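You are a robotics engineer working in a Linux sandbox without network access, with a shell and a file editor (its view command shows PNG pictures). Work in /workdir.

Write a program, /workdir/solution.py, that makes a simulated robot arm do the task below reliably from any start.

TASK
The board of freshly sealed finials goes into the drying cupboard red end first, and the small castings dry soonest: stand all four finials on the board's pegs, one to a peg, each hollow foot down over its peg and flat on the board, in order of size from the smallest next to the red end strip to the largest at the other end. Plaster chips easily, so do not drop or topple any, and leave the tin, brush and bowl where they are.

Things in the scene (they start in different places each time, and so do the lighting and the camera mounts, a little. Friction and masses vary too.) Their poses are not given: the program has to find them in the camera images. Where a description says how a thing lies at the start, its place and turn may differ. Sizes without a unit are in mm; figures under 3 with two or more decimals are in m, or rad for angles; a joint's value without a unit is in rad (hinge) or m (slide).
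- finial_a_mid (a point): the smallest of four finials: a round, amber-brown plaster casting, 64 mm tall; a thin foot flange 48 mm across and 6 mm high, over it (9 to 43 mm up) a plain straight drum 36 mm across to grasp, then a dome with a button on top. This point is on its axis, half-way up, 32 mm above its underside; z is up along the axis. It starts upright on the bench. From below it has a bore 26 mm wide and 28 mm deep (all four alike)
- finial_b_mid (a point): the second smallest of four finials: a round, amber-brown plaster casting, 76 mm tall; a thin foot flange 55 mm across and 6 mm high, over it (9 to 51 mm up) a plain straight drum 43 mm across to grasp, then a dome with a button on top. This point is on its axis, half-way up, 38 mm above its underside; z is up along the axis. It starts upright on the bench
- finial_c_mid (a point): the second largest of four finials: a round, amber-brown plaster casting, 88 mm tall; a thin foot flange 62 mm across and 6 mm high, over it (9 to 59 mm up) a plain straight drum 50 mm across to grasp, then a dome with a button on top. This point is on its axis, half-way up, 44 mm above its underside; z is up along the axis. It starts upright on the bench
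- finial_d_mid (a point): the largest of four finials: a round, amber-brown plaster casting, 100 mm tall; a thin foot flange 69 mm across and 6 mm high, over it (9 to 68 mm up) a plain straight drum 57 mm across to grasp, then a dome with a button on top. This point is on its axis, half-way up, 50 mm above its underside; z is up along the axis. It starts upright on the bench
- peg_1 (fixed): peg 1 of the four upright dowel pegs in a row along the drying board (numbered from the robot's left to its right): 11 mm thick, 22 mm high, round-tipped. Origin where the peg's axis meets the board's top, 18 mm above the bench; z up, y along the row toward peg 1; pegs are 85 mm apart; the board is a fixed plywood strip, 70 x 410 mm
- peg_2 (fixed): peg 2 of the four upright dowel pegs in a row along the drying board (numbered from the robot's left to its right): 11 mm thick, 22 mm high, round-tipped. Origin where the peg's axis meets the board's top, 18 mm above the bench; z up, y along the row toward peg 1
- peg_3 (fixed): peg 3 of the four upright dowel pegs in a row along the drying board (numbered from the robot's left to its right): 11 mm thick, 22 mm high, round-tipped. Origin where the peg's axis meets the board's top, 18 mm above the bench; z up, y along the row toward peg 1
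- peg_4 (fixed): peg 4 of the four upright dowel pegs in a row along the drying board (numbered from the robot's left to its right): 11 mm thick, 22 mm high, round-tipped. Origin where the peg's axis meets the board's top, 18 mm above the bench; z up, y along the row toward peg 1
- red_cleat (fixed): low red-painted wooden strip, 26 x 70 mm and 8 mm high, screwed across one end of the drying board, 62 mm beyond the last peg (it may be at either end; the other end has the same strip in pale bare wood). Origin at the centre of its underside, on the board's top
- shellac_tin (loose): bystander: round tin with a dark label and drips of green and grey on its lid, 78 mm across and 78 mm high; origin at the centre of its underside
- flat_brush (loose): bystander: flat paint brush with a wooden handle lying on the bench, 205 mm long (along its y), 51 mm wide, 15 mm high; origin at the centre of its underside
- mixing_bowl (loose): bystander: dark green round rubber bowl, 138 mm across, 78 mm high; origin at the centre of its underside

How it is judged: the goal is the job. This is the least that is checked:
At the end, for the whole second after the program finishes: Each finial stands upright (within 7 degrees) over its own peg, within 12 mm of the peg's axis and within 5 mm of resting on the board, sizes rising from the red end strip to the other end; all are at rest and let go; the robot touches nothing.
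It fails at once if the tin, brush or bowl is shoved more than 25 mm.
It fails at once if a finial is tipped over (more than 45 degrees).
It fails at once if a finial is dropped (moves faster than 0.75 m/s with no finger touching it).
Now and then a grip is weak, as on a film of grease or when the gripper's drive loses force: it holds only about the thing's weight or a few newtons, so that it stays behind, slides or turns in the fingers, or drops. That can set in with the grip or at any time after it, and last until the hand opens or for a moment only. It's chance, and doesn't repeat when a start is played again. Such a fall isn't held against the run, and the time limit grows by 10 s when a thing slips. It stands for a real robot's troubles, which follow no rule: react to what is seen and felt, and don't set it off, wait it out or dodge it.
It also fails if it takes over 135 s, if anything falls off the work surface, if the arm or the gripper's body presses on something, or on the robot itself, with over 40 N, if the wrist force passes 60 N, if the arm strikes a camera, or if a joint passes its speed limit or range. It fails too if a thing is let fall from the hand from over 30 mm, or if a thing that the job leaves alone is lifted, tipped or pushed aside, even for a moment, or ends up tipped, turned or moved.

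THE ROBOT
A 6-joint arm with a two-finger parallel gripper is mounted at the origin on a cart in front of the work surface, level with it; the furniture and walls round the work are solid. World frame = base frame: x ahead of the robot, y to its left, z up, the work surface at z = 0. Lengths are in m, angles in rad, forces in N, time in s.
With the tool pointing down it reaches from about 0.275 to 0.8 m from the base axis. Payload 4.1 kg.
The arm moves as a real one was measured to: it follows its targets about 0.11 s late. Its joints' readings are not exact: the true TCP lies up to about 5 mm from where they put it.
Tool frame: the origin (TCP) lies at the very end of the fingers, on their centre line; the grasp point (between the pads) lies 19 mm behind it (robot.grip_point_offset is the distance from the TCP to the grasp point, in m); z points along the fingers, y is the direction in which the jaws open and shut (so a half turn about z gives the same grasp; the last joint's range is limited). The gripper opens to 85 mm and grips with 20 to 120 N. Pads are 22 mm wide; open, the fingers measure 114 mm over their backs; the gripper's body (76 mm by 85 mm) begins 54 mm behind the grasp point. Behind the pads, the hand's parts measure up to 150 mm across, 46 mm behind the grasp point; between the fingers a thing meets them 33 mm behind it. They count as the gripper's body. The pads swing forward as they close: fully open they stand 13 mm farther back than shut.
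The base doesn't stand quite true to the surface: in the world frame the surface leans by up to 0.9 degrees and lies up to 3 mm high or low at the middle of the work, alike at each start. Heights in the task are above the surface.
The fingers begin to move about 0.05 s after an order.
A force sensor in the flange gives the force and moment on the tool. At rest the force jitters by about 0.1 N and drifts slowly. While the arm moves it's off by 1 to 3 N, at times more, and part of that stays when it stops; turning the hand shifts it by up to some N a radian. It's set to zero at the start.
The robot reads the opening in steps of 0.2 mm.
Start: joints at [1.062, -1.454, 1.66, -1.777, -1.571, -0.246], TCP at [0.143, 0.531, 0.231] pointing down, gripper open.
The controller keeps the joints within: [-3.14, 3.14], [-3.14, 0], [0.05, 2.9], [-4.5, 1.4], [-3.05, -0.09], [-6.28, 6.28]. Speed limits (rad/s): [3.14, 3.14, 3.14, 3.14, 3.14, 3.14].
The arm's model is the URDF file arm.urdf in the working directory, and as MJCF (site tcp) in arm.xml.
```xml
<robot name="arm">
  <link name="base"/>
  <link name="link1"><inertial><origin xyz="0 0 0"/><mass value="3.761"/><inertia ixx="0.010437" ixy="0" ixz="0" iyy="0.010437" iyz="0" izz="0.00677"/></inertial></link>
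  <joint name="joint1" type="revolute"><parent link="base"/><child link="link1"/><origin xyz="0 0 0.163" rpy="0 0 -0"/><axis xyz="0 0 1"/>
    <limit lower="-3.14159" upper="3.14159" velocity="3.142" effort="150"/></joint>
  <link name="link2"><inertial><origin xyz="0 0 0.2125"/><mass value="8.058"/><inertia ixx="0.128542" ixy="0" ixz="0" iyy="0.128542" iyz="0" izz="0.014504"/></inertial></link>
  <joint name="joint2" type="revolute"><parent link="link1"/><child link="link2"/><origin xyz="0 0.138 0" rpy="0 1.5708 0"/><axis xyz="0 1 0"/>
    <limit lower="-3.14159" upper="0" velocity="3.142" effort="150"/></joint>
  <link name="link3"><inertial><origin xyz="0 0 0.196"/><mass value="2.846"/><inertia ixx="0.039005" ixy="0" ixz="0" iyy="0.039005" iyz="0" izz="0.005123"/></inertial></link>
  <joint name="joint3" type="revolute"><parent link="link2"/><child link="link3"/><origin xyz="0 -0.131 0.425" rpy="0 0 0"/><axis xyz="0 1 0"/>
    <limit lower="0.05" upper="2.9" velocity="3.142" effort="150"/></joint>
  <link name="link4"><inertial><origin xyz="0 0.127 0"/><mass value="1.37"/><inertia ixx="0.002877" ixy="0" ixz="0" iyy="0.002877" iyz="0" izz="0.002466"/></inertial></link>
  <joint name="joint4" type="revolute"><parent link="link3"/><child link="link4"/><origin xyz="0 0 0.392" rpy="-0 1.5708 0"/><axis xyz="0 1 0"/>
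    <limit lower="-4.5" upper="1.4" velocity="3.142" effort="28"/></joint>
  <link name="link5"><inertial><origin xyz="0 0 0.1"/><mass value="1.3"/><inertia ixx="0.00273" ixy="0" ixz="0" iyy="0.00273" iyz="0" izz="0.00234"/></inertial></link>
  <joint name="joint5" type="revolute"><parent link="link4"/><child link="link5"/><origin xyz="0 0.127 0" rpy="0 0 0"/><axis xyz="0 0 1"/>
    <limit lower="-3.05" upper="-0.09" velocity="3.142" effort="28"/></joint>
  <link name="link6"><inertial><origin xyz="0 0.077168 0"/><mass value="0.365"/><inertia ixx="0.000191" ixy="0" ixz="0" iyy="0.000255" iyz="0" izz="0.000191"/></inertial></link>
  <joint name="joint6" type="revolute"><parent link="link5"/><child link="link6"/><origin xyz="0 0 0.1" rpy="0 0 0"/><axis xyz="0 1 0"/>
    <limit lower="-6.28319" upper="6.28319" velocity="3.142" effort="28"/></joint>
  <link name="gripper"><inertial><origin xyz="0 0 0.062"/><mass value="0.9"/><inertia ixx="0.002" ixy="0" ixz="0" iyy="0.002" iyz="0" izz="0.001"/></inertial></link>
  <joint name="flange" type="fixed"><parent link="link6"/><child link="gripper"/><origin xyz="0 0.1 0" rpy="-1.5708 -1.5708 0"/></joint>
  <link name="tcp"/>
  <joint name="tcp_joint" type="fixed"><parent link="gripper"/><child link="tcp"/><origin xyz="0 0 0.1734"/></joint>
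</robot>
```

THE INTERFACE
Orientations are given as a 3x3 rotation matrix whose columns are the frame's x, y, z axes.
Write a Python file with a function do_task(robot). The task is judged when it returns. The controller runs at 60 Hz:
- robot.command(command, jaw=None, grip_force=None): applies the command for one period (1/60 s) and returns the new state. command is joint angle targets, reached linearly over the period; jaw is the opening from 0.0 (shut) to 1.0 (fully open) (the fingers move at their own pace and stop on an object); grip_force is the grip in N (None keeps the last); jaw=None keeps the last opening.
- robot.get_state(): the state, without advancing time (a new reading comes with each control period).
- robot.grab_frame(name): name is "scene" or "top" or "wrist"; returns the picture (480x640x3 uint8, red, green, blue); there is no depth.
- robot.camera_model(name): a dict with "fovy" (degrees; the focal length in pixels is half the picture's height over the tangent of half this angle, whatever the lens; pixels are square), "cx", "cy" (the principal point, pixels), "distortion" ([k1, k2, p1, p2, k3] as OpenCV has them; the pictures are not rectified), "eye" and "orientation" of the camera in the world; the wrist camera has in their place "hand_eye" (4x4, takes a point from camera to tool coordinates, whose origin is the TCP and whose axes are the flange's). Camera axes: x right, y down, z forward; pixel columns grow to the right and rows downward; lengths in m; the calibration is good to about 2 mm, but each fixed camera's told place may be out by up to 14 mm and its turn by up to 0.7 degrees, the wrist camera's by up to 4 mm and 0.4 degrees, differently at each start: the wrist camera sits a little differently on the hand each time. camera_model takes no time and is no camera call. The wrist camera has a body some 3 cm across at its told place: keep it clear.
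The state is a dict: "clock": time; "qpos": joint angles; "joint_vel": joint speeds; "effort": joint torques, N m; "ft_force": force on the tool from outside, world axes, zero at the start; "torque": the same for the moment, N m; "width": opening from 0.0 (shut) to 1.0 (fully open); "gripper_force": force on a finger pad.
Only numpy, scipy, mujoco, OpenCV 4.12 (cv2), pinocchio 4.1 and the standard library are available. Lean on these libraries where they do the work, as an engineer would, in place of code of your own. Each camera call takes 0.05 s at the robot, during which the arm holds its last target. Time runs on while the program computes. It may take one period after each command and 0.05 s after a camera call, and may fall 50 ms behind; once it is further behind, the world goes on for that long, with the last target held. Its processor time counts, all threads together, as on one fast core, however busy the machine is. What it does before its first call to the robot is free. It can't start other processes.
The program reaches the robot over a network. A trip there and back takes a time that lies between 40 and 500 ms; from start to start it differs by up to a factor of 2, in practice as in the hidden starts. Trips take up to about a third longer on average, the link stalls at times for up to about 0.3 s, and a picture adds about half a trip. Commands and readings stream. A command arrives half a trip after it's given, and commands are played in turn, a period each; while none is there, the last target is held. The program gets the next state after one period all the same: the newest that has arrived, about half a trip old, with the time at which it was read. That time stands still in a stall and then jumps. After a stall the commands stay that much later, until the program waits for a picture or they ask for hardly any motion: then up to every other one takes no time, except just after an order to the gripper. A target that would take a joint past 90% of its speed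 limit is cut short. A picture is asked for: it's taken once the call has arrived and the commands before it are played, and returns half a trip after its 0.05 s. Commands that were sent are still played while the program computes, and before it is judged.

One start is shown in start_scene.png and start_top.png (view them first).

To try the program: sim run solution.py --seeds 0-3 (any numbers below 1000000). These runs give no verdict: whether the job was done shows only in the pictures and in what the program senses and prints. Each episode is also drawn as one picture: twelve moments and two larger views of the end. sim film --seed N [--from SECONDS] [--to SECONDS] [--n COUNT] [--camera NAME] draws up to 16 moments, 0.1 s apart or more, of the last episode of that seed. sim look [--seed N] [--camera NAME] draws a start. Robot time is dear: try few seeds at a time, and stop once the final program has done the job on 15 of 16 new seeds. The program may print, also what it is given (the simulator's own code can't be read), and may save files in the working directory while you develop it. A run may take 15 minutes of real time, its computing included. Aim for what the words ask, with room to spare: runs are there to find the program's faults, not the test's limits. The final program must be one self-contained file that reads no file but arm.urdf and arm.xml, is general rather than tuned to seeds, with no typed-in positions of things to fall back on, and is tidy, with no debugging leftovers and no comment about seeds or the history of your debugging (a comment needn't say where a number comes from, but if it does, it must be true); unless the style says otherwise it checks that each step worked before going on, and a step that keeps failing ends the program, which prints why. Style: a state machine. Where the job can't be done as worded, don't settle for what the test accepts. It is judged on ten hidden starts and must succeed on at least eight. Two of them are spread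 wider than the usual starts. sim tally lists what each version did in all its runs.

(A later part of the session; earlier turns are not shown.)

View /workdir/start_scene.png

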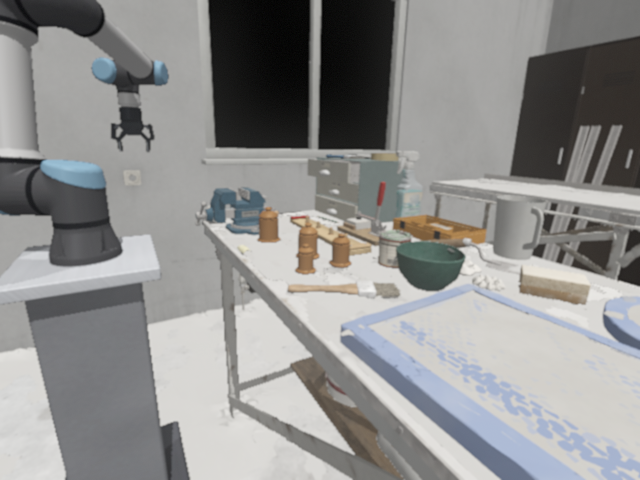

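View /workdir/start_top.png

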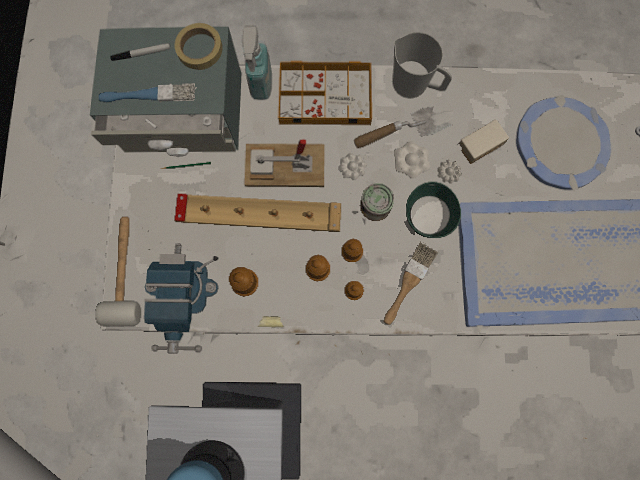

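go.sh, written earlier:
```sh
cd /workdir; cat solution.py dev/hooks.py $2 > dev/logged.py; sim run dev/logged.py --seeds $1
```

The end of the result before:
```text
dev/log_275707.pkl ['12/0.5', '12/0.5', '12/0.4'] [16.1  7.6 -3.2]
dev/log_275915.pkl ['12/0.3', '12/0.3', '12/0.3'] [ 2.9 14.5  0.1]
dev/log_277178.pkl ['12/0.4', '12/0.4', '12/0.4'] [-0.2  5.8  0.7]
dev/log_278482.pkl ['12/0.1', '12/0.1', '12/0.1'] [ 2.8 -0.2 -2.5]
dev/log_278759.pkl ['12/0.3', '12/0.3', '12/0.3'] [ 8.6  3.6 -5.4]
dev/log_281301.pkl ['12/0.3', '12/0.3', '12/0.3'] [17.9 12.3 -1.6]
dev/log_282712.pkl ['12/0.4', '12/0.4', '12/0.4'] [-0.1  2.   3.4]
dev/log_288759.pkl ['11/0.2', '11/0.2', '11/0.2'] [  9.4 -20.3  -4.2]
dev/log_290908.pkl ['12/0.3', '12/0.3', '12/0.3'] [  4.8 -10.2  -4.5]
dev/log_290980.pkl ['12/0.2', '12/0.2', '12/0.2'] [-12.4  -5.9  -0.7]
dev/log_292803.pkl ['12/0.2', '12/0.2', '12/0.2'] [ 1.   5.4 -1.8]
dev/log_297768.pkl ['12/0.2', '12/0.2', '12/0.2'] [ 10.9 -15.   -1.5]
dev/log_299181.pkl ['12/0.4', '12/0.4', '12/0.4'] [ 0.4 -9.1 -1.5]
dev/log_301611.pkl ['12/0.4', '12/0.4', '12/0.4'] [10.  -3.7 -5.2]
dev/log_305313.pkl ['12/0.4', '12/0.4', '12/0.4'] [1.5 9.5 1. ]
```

```bash
cd /workdir; bash dev/go.sh 233,207 | grep -v -e CARRY -e 'seated$'; awk 'length>120{print FILENAME": "FNR}' solution.py
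```

```bash
cd /workdir; sed -n '/^class State/,$p' solution.py
```

```text
seed 233: ran (73.68 s, 1.88 s of it while the program computed)
  peaks (forces smoothed over 0.04 s; joint_speed as a share of its limit): {'wrist_N': 6.62, 'joint_speed': 0.6}
  printed:
    log 288759
      6.2 MEASURE_BOARD [612.6 -23.6  14. ] slope -10.4
      7.8 LOCATE 3 [ 404.  -221.    -5.2] lean 0 sup 1.00 room 18
      11.5 LIFT held [ 1.1 -0.5 37.9] ax [4.1 0.8] slide -5.4 sup 0.46/0.81 w 55.9
      15.0 ALIGN held [-6.  -2.  79.5] ax [14.3  2. ] slide 36.2 sup 0.17/0.47 w 55.9
      19.5 SEAT  short -6.6 Fmax 0.7 room 18
      22.3 INSPECT [-1.7 -2.8 -1.2] sup 0.90
      24.4 LOCATE 0 [ 454.  -335.9   -1. ] lean 0 sup 1.00 room 17
      27.9 LIFT held [ 0.7 -0.5 23.3] ax [-1.6  0.1] slide 0.1 sup 0.65/0.94 w 35.0
      30.4 ALIGN held [ 0.8 -0.4 23.4] ax [-1.9  0. ] slide 0.3 sup 0.66/0.93 w 35.0
      33.4 SEAT  short 0.6 Fmax 6.1 room 17
      34.8 INSPECT [ 0.4 -0.2  2.2] sup 0.97
      36.5 LOCATE 2 [ 568.  -422.2    0.5] lean 0 sup 0.98 room 15
    [ 39.8 s] second largest finial: it slipped as it was lifted
      39.8 LIFT held [-8.   2.5 62.2] ax [18.8 -1.9] slide 25.7 sup 0.21/0.91 w 49.0
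      40.3 SLIPPED held [-7.4  2.4 60.1] ax [18.8 -1.8] slide 23.6 sup 0.63/0.98 w 49.0
      48.9 SET_DOWN  short -6.6 Fmax 0.9 room 18
      50.1 LOCATE 2 [ 511.5 -417.     0.4] lean 0 sup 0.97 room 18
    [ 53.5 s] second largest finial: it slipped as it was lifted
      53.5 LIFT held [-7.6  2.6 62.4] ax [18.8 -2. ] slide 25.8 sup 0.21/0.88 w 49.0
      54.0 SLIPPED held [-6.9  2.5 60.4] ax [18.6 -1.8] slide 23.8 sup 0.63/0.98 w 49.0
      61.6 SET_DOWN  short -6.5 Fmax 0.7 room 18
      62.9 LOCATE 2 [ 515.4 -392.2   -0. ] lean 0 sup 0.98 room 18
    [ 65.7 s] second largest finial: it slipped as it was lifted
      65.7 LIFT held [-0.   0.2 36.8] ax [ 0. -0.] slide 0.3 sup 0.98/0.98 w 46.6
      66.4 SLIPPED held [ 0.4 -1.2 79.1] ax [0.8 0.1] slide 42.5 sup 0.63/0.99 w 18.0
      67.6 SET_DOWN  short 7.2 Fmax 3.8 room 18
      68.7 LOCATE 2 [ 516.3 -391.     0.1] lean 0 sup 0.97 room 18
    [ 72.0 s] second largest finial: it slipped as it was lifted
    [ 72.0 s] second largest finial: STOP it slipped as it was lifted, 4 times
seed 207: ran (59.85 s, 0.62 s of it while the program computed)
  peaks (forces smoothed over 0.04 s; joint_speed as a share of its limit): {'wrist_N': 7.98, 'joint_speed': 0.64}
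  printed:
    log 263438
      6.4 MEASURE_BOARD [611.9 -17.1  16.4] slope -10.6
      8.0 LOCATE 1 [ 522.2 -252.7    0.5] lean 0 sup 1.00 room 18
      11.5 LIFT held [ 0.7 -0.3 30.5] ax [-1.4 -0.4] slide 0.7 sup 0.58/1.00 w 41.9
      13.6 ALIGN held [ 0.8 -0.3 29.7] ax [-1.   0.1] slide -0.2 sup 0.68/0.99 w 41.9
      16.9 SEAT  short 0.5 Fmax 5.5 room 18
      18.3 INSPECT [-0.1  0.   1.8] sup 0.99
      19.4 LOCATE 3 [ 485.9 -144.1   -2.7] lean 0 sup 0.99 room 18
      22.9 LIFT held [ 0.7  0.2 42.8] ax [-0.1 -0.4] slide -0.5 sup 0.49/0.99 w 55.9
      26.6 ALIGN held [ 0.8  0.2 43.1] ax [-0.1 -0.2] slide -0.2 sup 0.54/0.97 w 55.9
      30.1 SEAT  short -1.0 Fmax 6.0 room 18
      31.4 INSPECT [-0.6  0.2 -1.4] sup 0.89
      33.7 LOCATE 0 [ 435.3 -435.     2.7] lean 0 sup 1.00 room 18
      37.1 LIFT held [ 0.4 -0.3 23. ] ax [-1.9  0.2] slide -0.2 sup 0.65/0.99 w 34.8
      40.1 ALIGN held [ 0.5 -0.3 23.1] ax [-2.1  0.2] slide -0.0 sup 0.65/1.00 w 34.8
      43.1 SEAT  short 0.8 Fmax 5.4 room 12
      44.4 INSPECT [0.3 0.2 2.5] sup 0.99
      45.7 LOCATE 2 [484.3 -45.2  -3.5] lean 0 sup 1.00 room 9
      49.2 LIFT held [ 0.8 -0.1 36.3] ax [-0.5  0.2] slide -0.2 sup 0.65/0.97 w 48.8
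      52.2 ALIGN held [ 0.9 -0.2 36.4] ax [-0.8  0.1] slide -0.2 sup 0.51/0.95 w 48.8
      55.5 SEAT  short -0.4 Fmax 5.0 room 18
      56.9 INSPECT [-0.7  0.   0.6] sup 0.97
    [ 58.4 s] all four finials stand on their pegs, the smallest at the red end
      58.4 FINAL_CHECK [-0.8 -0.2  0. ] 0.99 [-0.5  0.1 -2.9] 0.96 [-0.3  0.2 -0.1] 0.98 [ 0.2  0.7 -1.1] 0.95
seed 207 drawn, picture: /workdir/pics/film_30_207.png
seed 233 drawn, picture: /workdir/pics/film_30_233.png
2 run
```

```text
class State(Enum):
    SURVEY = auto()
    MEASURE_BOARD = auto()
    CHOOSE = auto()
    LOCATE = auto()
    GRASP = auto()
    LIFT = auto()
    CARRY = auto()
    ALIGN = auto()
    SEAT = auto()
    RELEASE = auto()
    INSPECT = auto()
    FINAL_CHECK = auto()
    SLIPPED = auto()
    SET_DOWN = auto()
    SEARCH = auto()
    GRASP_FALLEN = auto()
    DONE = auto()


class Job:
    """Each state is the method of its name, and returns the next state."""

    def __init__(self, robot, model):
        self.arm = Arm(robot, model)
        self.home = self.arm.pose.copy()
        self.grip_offset = robot.grip_point_offset
        self.finials = [Finial(0, "smallest", 0.064, 0.048, 0.036, 0.043),
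                        Finial(1, "second smallest", 0.076, 0.055, 0.043, 0.051),
                        Finial(2, "second largest", 0.088, 0.062, 0.050, 0.059),
                        Finial(3, "largest", 0.100, 0.069, 0.057, 0.068)]
        self.rough_board = self.board = self.pegs = self.clutter = self.decoys = self.spots = None
        self.links = []             # (place by the top camera, place by the wrist camera)
        self.finial = None          # the one being worked on
        self.held = None            # its base and axis in the tool frame
        self.grip_width = None
        self.doubt = 0.0            # how much lower than `held` says it may hang
        self.setbacks = Counter()

    def run(self):
        state = State.SURVEY
        while state is not State.DONE:
            state = getattr(self, state.name.lower())()

    def say(self, text):
        subject = f"{self.finial.name} finial: " if self.finial else ""
        print(f"[{self.arm.state['clock']:5.1f} s] {subject}{text}")

    def setback(self, reason, state):
        """Go on to `state` after a failed step, unless it keeps failing."""
        self.say(reason)
        self.setbacks[self.finial, reason] += 1
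        if self.setbacks[self.finial, reason] >= MAX_TRIES:
            raise Failure(f"{reason}, {MAX_TRIES} times")
        return state

    def seated(self):
        self.finial.placed = True
        self.say("seated")
        return State.CHOOSE

    # ---- the map

    def corrected(self, points):
        """Places by the top camera, shifted as the nearby things that the wrist camera has measured were."""
        rough, true = np.moveaxis(np.array(self.links), 1, 0)
        points = np.array(points, float)
        weight = 1 / (((points[..., None, :2] - rough) ** 2).sum(-1) + 0.03 ** 2) ** 2
        points[..., :2] += weight @ (true - rough) / weight.sum(-1, keepdims=True)
        return points

    def place_of(self, finial):
        return self.corrected(finial.base) if finial.rough else finial.base

    def posts(self, without):
        """Everything on the bench but one finial, as upright cylinders (x, y, radius, top)."""
        strip = board_patch(self.board, np.linspace(-0.19, 0.19, 20), [-0.02, 0.02])
        return np.vstack([self.corrected(self.clutter),
                          [(x, y, 0.016, z + (0.008 if k < 2 or k >= len(strip) - 2 else 0))
                           for k, (x, y, z) in enumerate(strip)],
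                          *(f.posts(self.place_of(f)) for f in self.finials if f is not without)])

    def yaw_at(self, finial, base, near):
        return best_yaw(self.posts(finial), base + finial.grip_height * UP, finial.opening, near)

    def tilted_room(self, poses):
        """The least clearance of the tilted hand over some poses, capped when ample; -1 if out of reach."""
        posts, spheres = self.posts(self.finial), [self.arm.spheres(pose, self.finial.opening) for pose in poses]
        if any(s is None for s in spheres):
            return -1.0
        return min(sphere_clearance(posts, np.vstack(spheres)), AMPLE)

    def route(self, finial, start, goal):
        """A low way to `goal` over the bare bench, which comes on to the board from its side."""
        aside = 0.08 * level(self.board.heading + np.pi / 2)[:2]
        gates = [goal[:2] + np.sign(aside @ (start - goal)[:2]) * aside] if goal[2] > self.bench_height() else []
        return low_route(self.posts(finial), finial, start[:2], goal[:2], gates, self.spots)

    def free_spot(self, near, room):
        """The nearest place on the bench with `room` round it, or else the roomiest."""
        gaps = np.minimum(GapMap(self.posts(self.finial)).at(self.spots), room)
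        best = np.argmax(gaps - 0.03 * np.linalg.norm(self.spots - near[:2], axis=1))
        return np.r_[self.spots[best], self.bench_height()]

    def bench_height(self):
        return self.board.centre[2] - BOARD_TOP

    def on_its_peg(self, finial, fit):
        miss = fit.base - self.pegs[finial.rank]
        return fit.support > 0.65 and lean(fit.axis) < 0.1 and np.hypot(*miss[:2]) < 0.010 and abs(miss[2]) < 0.010

    # ---- the hand

    def travel(self, point, yaw, height=TRAVEL_HEIGHT):
        """Take the empty hand up and over to a point."""
        raised = np.r_[self.arm.pose[:2], max(self.arm.pose[2], TRAVEL_HEIGHT), self.arm.pose[3:]]
        self.arm.move([raised, (*point[:2], height, yaw, 0)], 0.4, blend=0.35)

    def pose_for(self, base, yaw):
        """The hand's pose that puts the held finial upright on a point."""
        offset, axis = self.held
        tilt = np.arctan2(axis[0], -axis[2])
        return np.r_[base - tool_rotation(yaw, tilt) @ offset, yaw, tilt]

    def held_pose(self):
        tool = self.arm.tool()
        return tool[:3, :3] @ self.held[0] + tool[:3, 3], tool[:3, :3] @ self.held[1]

    def take_hold(self, base, axis):
        tool = self.arm.tool()
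        self.held = tool[:3, :3].T @ (base - tool[:3, 3]), tool[:3, :3].T @ axis

    def grip_changed(self):
        return abs(self.arm.width - self.grip_width) > 0.002

    def measure_held(self):
        """Measure the finial in the hand with the wrist camera. False if it isn't seen there."""
        picture, parts = self.arm.look(), self.finial.parts
        base, axis = self.held_pose()
        grip_point = self.arm.tool() @ [0, 0, -self.grip_offset, 1]
        jaw_axis = self.arm.tool()[:3, 1]

        def fit_from(slide, turn):
            swing = Rotation.from_rotvec(turn * jaw_axis)
            start = grip_point[:3] + swing.apply(base - grip_point[:3]) - slide * UP
            return fit_body(picture, parts, start, swing.apply(axis), (0.005, 0.005, 0.01, 0.1), (16, 10, 5, 3, 3))

        fit = fit_from(0.0, 0.0)
        if fit.share < 0.8 or fit.support < 0.4:
            fit = max([fit, *(fit_from(slide, turn) for slide in (0.0, 0.015, 0.03, 0.05) for turn in (-0.3, 0, 0.3))],
                      key=lambda other: other.support)
        if fit.share < 0.65 or fit.support < 0.3:
            return False
        self.take_hold(fit.base, fit.axis)
        return True

    def slide(self):
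        """How far the finial has slid down between the pads."""
        return self.held[0][2] + self.grip_offset - self.finial.grip_height

    def turn(self):
        """How far it is turned from the line of the fingers."""
        return lean(-self.held[1])

    def carry_over(self, goal, yaw):
        """Take the finial over a point: low and round the other things if there is a way, else over them."""
        arm = self.arm
        start, first_yaw = self.held_pose()[0], arm.pose[3]
        low, high = self.bench_height() + LOW_CARRY, self.bench_height() + HIGH_CARRY
        route = self.route(self.finial, start, goal) if self.turn() < 2 * SLIGHT_TILT else None
        if route is None:
            stages = [[((*start[:2], high), first_yaw), ((*goal[:2], high), yaw)], [((*goal[:2], low), yaw)]]
        else:
            gone = np.cumsum(np.linalg.norm(np.diff([start[:2], *route], axis=0), axis=1)) + 1e-6
            yaws = first_yaw + (yaw - first_yaw) * gone / gone[-1]
            stages = [[((*start[:2], low), first_yaw), *(((*point, low), turn) for point, turn in zip(route, yaws))]]
        return all(arm.move([self.pose_for(np.array(base), turn) for base, turn in stage], 0.2, self.grip_changed)
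                   for stage in stages)

    def lower(self, base, doubt):
        """Lower the finial until it is felt to stand on `base`, creeping from `doubt` above it.

        Returns how far above `base` it stopped.
        """
        arm = self.arm
        target = self.pose_for(base, arm.pose[3])
        arm.settle()
        touched = arm.force_guard(TOUCH_FORCE)

        def stop():
            return touched() or self.grip_changed()

        if arm.move([np.r_[target[:2], min(target[2] + doubt, arm.pose[2]), target[3:]]], 0.015, stop):
            arm.settle(stop)
        arm.creep_down(target[2] - 0.007, np.clip(0.1 * doubt, 0.001, 0.0025), stop)
        return arm.pose[2] - target[2]

    def let_go(self):
        """Open the hand and draw it back along the fingers."""
        arm, finial = self.arm, self.finial
        arm.open(finial.opening)
        if not arm.wait(3.0, lambda: arm.width > finial.opening - 0.006):
            raise Failure("the gripper doesn't open")
        if abs(arm.pose[4]) > 0.1:
            arm.move([arm.pose - np.r_[0.06 * tool_rotation(*arm.pose[3:])[:, 2], 0, 0]], 0.15)
        self.held = None

    def close_on(self, pose, start):
        """Bring the open hand from `start` to `pose` and close it. True if it then holds the finial's drum."""
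        arm, finial = self.arm, self.finial
        arm.move([start], 0.25)
        bumped = arm.force_guard(BUMP_FORCE)
        if not (arm.move([pose], 0.12, bumped) and arm.settle(bumped)):
            arm.move([start], 0.12)
            return False
        arm.close()
        self.grip_width = arm.width
        if not -0.0045 < arm.width - 2 * finial.radius < 0.003:
            self.let_go()
            return False
        self.take_hold(finial.base, finial.axis)
        return True

    # ---- states

    def survey(self):
        """Map the board, the finials and the clutter with the top camera."""
        picture = self.arm.look_from_above()
        self.rough_board = find_board(picture)
        spots = find_amber_spots(picture, self.rough_board)[:12] if self.rough_board else []
        if len(spots) < 4:
            return self.setback("the top camera doesn't show the board and four finials", State.SURVEY)
        fits = [[fit_far(picture, finial, spot) for spot in spots] for finial in self.finials]
        # A finial taken for the wrong size seems to float above the bench or to be sunk in it.
        cost = np.array([[np.hypot(fit.base[2], 0.22 * (1 - fit.support)) for fit in row] for row in fits])
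        ranks, order = linear_sum_assignment(cost ** 2)
        if cost[ranks, order].max() > 0.085:
            return self.setback("what the top camera shows doesn't match the four finials", State.SURVEY)
        self.decoys = [spot for k, spot in enumerate(spots) if k not in order]
        for finial, row, k in zip(self.finials, fits, order):
            finial.base = picture.camera.on_plane(picture.camera.project(row[k].base), 0.0)[0]
        self.clutter = find_clutter(picture, self.rough_board, self.finials)
        return State.MEASURE_BOARD

    def measure_board(self):
        """See the pegs at three turns of the wrist, which gives both their places and the camera's mount."""
        arm, rough, sightings = self.arm, self.rough_board, []
        pegs = peg_positions(rough)
        first = rough.heading % np.pi
        for view, yaw in enumerate((first, first - np.pi / 2, first - np.pi)):
            self.travel(pegs.mean(axis=0), yaw, SURVEY_HEIGHT)
            picture = arm.look()
            pegs, pixels = sight_pegs(picture, pegs, 0.015 if view else 0.04)
            sightings += [(arm.tool(), k, pixel) for k, pixel in pixels.items()]
        if len(sightings) < 8 or len({k for _, k, _ in sightings}) < 4:
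            return self.setback("too few pegs seen", State.MEASURE_BOARD)
        board, mount, miss = calibrate(arm.wrist_model, rough, sightings)
        if miss > 2.5:
            return self.setback("the views of the pegs disagree", State.MEASURE_BOARD)
        self.board, self.pegs, arm.mount = board, peg_positions(board), mount
        self.links = list(zip(peg_positions(rough)[:, :2], self.pegs[:, :2]))
        # The bench is known to reach at least as far as the things that stand on it.
        standing = np.vstack([self.pegs, *(self.place_of(f) for f in self.finials)])[:, :2]
        low, high = standing.min(axis=0), standing.max(axis=0)
        grid = np.mgrid[low[0]:high[0]:0.02, low[1] - 0.06:high[1]:0.02].reshape(2, -1).T
        self.spots = grid[within_reach(grid)]
        return State.CHOOSE

    def choose(self):
        """Take next the finial with most room to be grasped, carried and placed."""
        def merit(finial):
            base = self.place_of(finial)
            room = min(self.yaw_at(finial, point, 0.0)[1] for point in (base, self.pegs[finial.rank]))
            blocked = self.route(finial, base, self.pegs[finial.rank]) is None
            return room - 0.006 * blocked - 0.002 * np.linalg.norm(base[:2] - self.pegs[finial.rank, :2])

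        self.finial = max((f for f in self.finials if not f.placed), key=merit, default=None)
        return State.LOCATE if self.finial else State.FINAL_CHECK

    def locate(self):
        """Measure the finial from straight above."""
        arm, finial = self.arm, self.finial
        guess = self.place_of(finial)
        middle = guess + finial.axis * finial.height / 2
        arm.open(finial.opening)
        self.travel(middle, self.yaw_at(finial, guess, arm.pose[3])[0])
        picture = arm.look()
        fit = fit_standing(picture, finial, np.r_[middle[:2], self.bench_height()], 0.03)
        if fit.support < 0.8:
            fit = max(fit, fit_fallen(picture, finial, middle, 0.03), key=lambda other: other.support)
        if fit.support < 0.6 or not -0.02 < fit.base[2] - self.bench_height() < 0.06:
            return self.setback("not seen where expected", State.SEARCH)
        if finial.rough and lean(fit.axis) < 0.1:
            self.links.append((finial.base[:2], fit.base[:2]))
        finial.base, finial.axis, finial.rough = fit.base, fit.axis, False
        if self.on_its_peg(finial, fit):
            return self.seated()
        if np.linalg.norm((fit.base + fit.axis * finial.height / 2 - middle)[:2]) > 0.025:
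            return self.setback("it is off to one side", State.LOCATE)
        return State.GRASP if lean(fit.axis) < np.radians(10) else State.GRASP_FALLEN

    def grasp(self):
        finial = self.finial
        yaw = self.yaw_at(finial, finial.base, self.arm.pose[3])[0]
        tcp = finial.base + finial.grip_height * finial.axis - self.grip_offset * UP
        if abs(yaw - self.arm.pose[3]) > 0.2:
            self.travel(tcp, yaw)
        start = np.r_[tcp[:2], max(finial.base[2] + finial.height + 0.02, 0.125), yaw, 0]
        if not self.close_on(np.r_[tcp, yaw, 0], start):
            return self.setback("the grasp missed", State.LOCATE)
        return State.LIFT

    def lift(self):
        arm = self.arm
        rise = max(self.bench_height() + LOW_CARRY - self.finial.base[2], 0.03)
        lifted = arm.move([arm.pose + np.r_[rise * UP, 0, 0]], 0.12, self.grip_changed) and self.measure_held()
        if not lifted or self.grip_changed() or self.slide() > 0.007 or self.turn() > SLIGHT_TILT:
            return self.setback("it slipped as it was lifted", State.SLIPPED)
        return State.CARRY

    def carry(self):
        peg, row = self.pegs[self.finial.rank], self.board.heading % np.pi
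        along_row = min(row, row - np.pi, key=lambda yaw: abs(yaw - self.arm.pose[3]))
        if not self.carry_over(peg, self.yaw_at(self.finial, peg, along_row)[0]):
            return self.setback("it slipped on the way", State.SLIPPED)
        return State.ALIGN

    def align(self):
        """Measure it in the hand once more, and bring its bore in line just over the peg."""
        if not self.measure_held() or self.grip_changed() or self.turn() > SLIGHT_TILT:
            return self.setback("it slipped on the way", State.SLIPPED)
        over = self.pegs[self.finial.rank] + (PEG_HEIGHT + 0.006) * UP
        self.arm.move([self.pose_for(over, self.arm.pose[3])], 0.08, self.grip_changed, blend=0.2)
        return State.SEAT

    def seat(self):
        arm, peg = self.arm, self.pegs[self.finial.rank]
        short = self.lower(peg, 0.0025)
        if self.grip_changed():
            return self.setback("it slipped over the peg", State.SLIPPED)
        if short > 0.005:
            arm.move([arm.pose + np.r_[0.03 * UP, 0, 0]], 0.08, self.grip_changed)
            return self.setback("it stopped short of the board", State.ALIGN)
        return State.RELEASE

    def release(self):
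        self.finial.base, self.finial.axis = self.pegs[self.finial.rank], UP
        self.let_go()
        return State.INSPECT

    def inspect(self):
        arm, finial = self.arm, self.finial
        self.travel(finial.base, arm.pose[3])
        if not self.on_its_peg(finial, fit_standing(arm.look(), finial, finial.base, 0.01)):
            return self.setback("it isn't seen to be seated", State.LOCATE)
        return self.seated()

    def final_check(self):
        """See the whole row once more."""
        arm, across = self.arm, self.board.heading % np.pi - np.pi / 2
        arm.open(FULL_OPENING)
        self.travel(self.board.centre - 0.05 * level(across), across, SURVEY_HEIGHT + 0.03)
        picture = arm.look()
        for finial in self.finials:
            if not self.on_its_peg(finial, fit_standing(picture, finial, finial.base, 0.01)):
                self.finial, finial.placed = finial, False
                return self.setback("it needs a closer look", State.LOCATE)
        self.say("all four finials stand on their pegs, the smallest at the red end")
        return State.DONE

    def slipped(self):
        """Find out whether it is still in the hand: if so it is set down, if not it is looked for below."""
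        arm, finial = self.arm, self.finial
        finial.base, finial.axis = np.r_[self.held_pose()[0][:2], self.bench_height()], UP
        arm.settle()
        seen = self.measure_held()
        if arm.width < 0.004:
            self.let_go()
            return State.LOCATE
        self.grip_width = arm.width
        self.doubt = 0.0 if seen else finial.height - finial.grip_height + 0.01
        return State.SET_DOWN

    def set_down(self):
        """Stand it on its peg if it is over that, else on the bench to be grasped afresh."""
        arm, finial, peg = self.arm, self.finial, self.pegs[self.finial.rank]
        base, yaw = self.held_pose()[0], arm.pose[3]
        upright = self.turn() < SLIGHT_TILT
        if upright and np.linalg.norm((base - peg)[:2]) < 0.012:
            spot = peg
        elif upright and base[2] < self.bench_height() + 0.010:
            spot = np.r_[base[:2], self.bench_height()]
        else:
            spot = self.free_spot(base, finial.foot + (0.02 if upright else 0.05))
            if upright:
                yaw = self.yaw_at(finial, spot, yaw)[0]
            else:
                yaw = max(np.radians(np.arange(-165, 181, 15)), key=lambda turn:
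                          self.tilted_room([self.pose_for(spot, turn)]) - 0.001 * abs(turn - arm.pose[3]))
            if self.carry_over(spot, yaw):
                arm.move([self.pose_for(spot + (0.02 + self.doubt) * UP, yaw)], 0.08, self.grip_changed)
        if self.held_pose()[0][2] > spot[2] + 0.003:
            self.lower(spot, self.doubt + (0.003 if spot is peg else 0.008))
        if self.grip_changed():
            return self.setback("it slipped as it was set down", State.SLIPPED)
        finial.base, finial.axis = spot, UP
        self.let_go()
        return State.LOCATE

    def search(self):
        """Stand aside and look for it with the top camera."""
        self.travel(self.home, self.home[3], self.home[2])
        self.arm.wait(0.2)
        spots = [self.corrected(spot) for spot in find_amber_spots(self.arm.look_from_above(), self.rough_board)]
        others = [self.place_of(f) + f.axis * f.height / 2 for f in self.finials if f is not self.finial]
        others += [self.corrected(decoy) for decoy in self.decoys]
        spot = next((spot for spot in spots if all(np.linalg.norm((spot - o)[:2]) > 0.03 for o in others)), None)
        if spot is None:
            return self.setback("the top camera doesn't show it within reach", State.SEARCH)
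        tall = self.corrected(self.clutter[self.clutter[:, 3] > LOW_CLUTTER])
        if spot[0] > self.spots[:, 0].max() + 0.04 and GapMap(tall).at(spot[:2]) < 0.1:
            raise Failure("it has rolled in among the tools behind the board")
        self.finial.base, self.finial.axis, self.finial.rough = np.r_[spot[:2], self.bench_height()], UP, False
        return State.LOCATE

    def grasp_fallen(self):
        """Grasp a finial that leans or lies, with the hand tilted toward its foot, to stand it up again."""
        arm, finial = self.arm, self.finial
        self.say(f"it is {np.degrees(lean(finial.axis)):.0f} degrees from upright")
        tilt, heading = min(lean(finial.axis), np.pi / 4), np.arctan2(finial.axis[1], finial.axis[0])
        in_line = lean(finial.axis) <= tilt
        grip_point = finial.base + finial.axis * (finial.grip_height if in_line else finial.height / 2 + 0.004)
        grip_point[2] = max(grip_point[2], self.bench_height() + 0.026)
        options = []
        for yaw, swing in ((heading - np.copysign(np.pi, heading), tilt), (heading, -tilt)):
            forward = np.r_[tool_rotation(yaw, swing)[:, 2], 0, 0]
            pose = np.r_[grip_point, yaw, swing] + self.grip_offset * forward
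            options.append([pose, pose - 0.06 * forward])
        pose, start = max(options, key=self.tilted_room)
        if self.tilted_room([pose, start]) < 0.002:
            raise Failure("it has fallen where the hand can't get at it")
        arm.move([np.r_[start[:2], TRAVEL_HEIGHT, start[3:]]], 0.25)
        if not self.close_on(pose, start):
            return self.setback("the grasp missed", State.LOCATE)
        if in_line:
            return State.LIFT
        if not arm.move([np.r_[pose[:2], TRAVEL_HEIGHT, pose[3:]]], 0.12, self.grip_changed):
            return self.setback("it slipped as it was lifted", State.SLIPPED)
        self.measure_held()
        self.doubt = 0.0
        return State.SET_DOWN


def do_task(robot):
    job = Job(robot, mujoco.MjModel.from_xml_path("arm.xml"))
    try:
        job.run()
    except Failure as failure:
        job.say(f"stopping, because {failure}")
```

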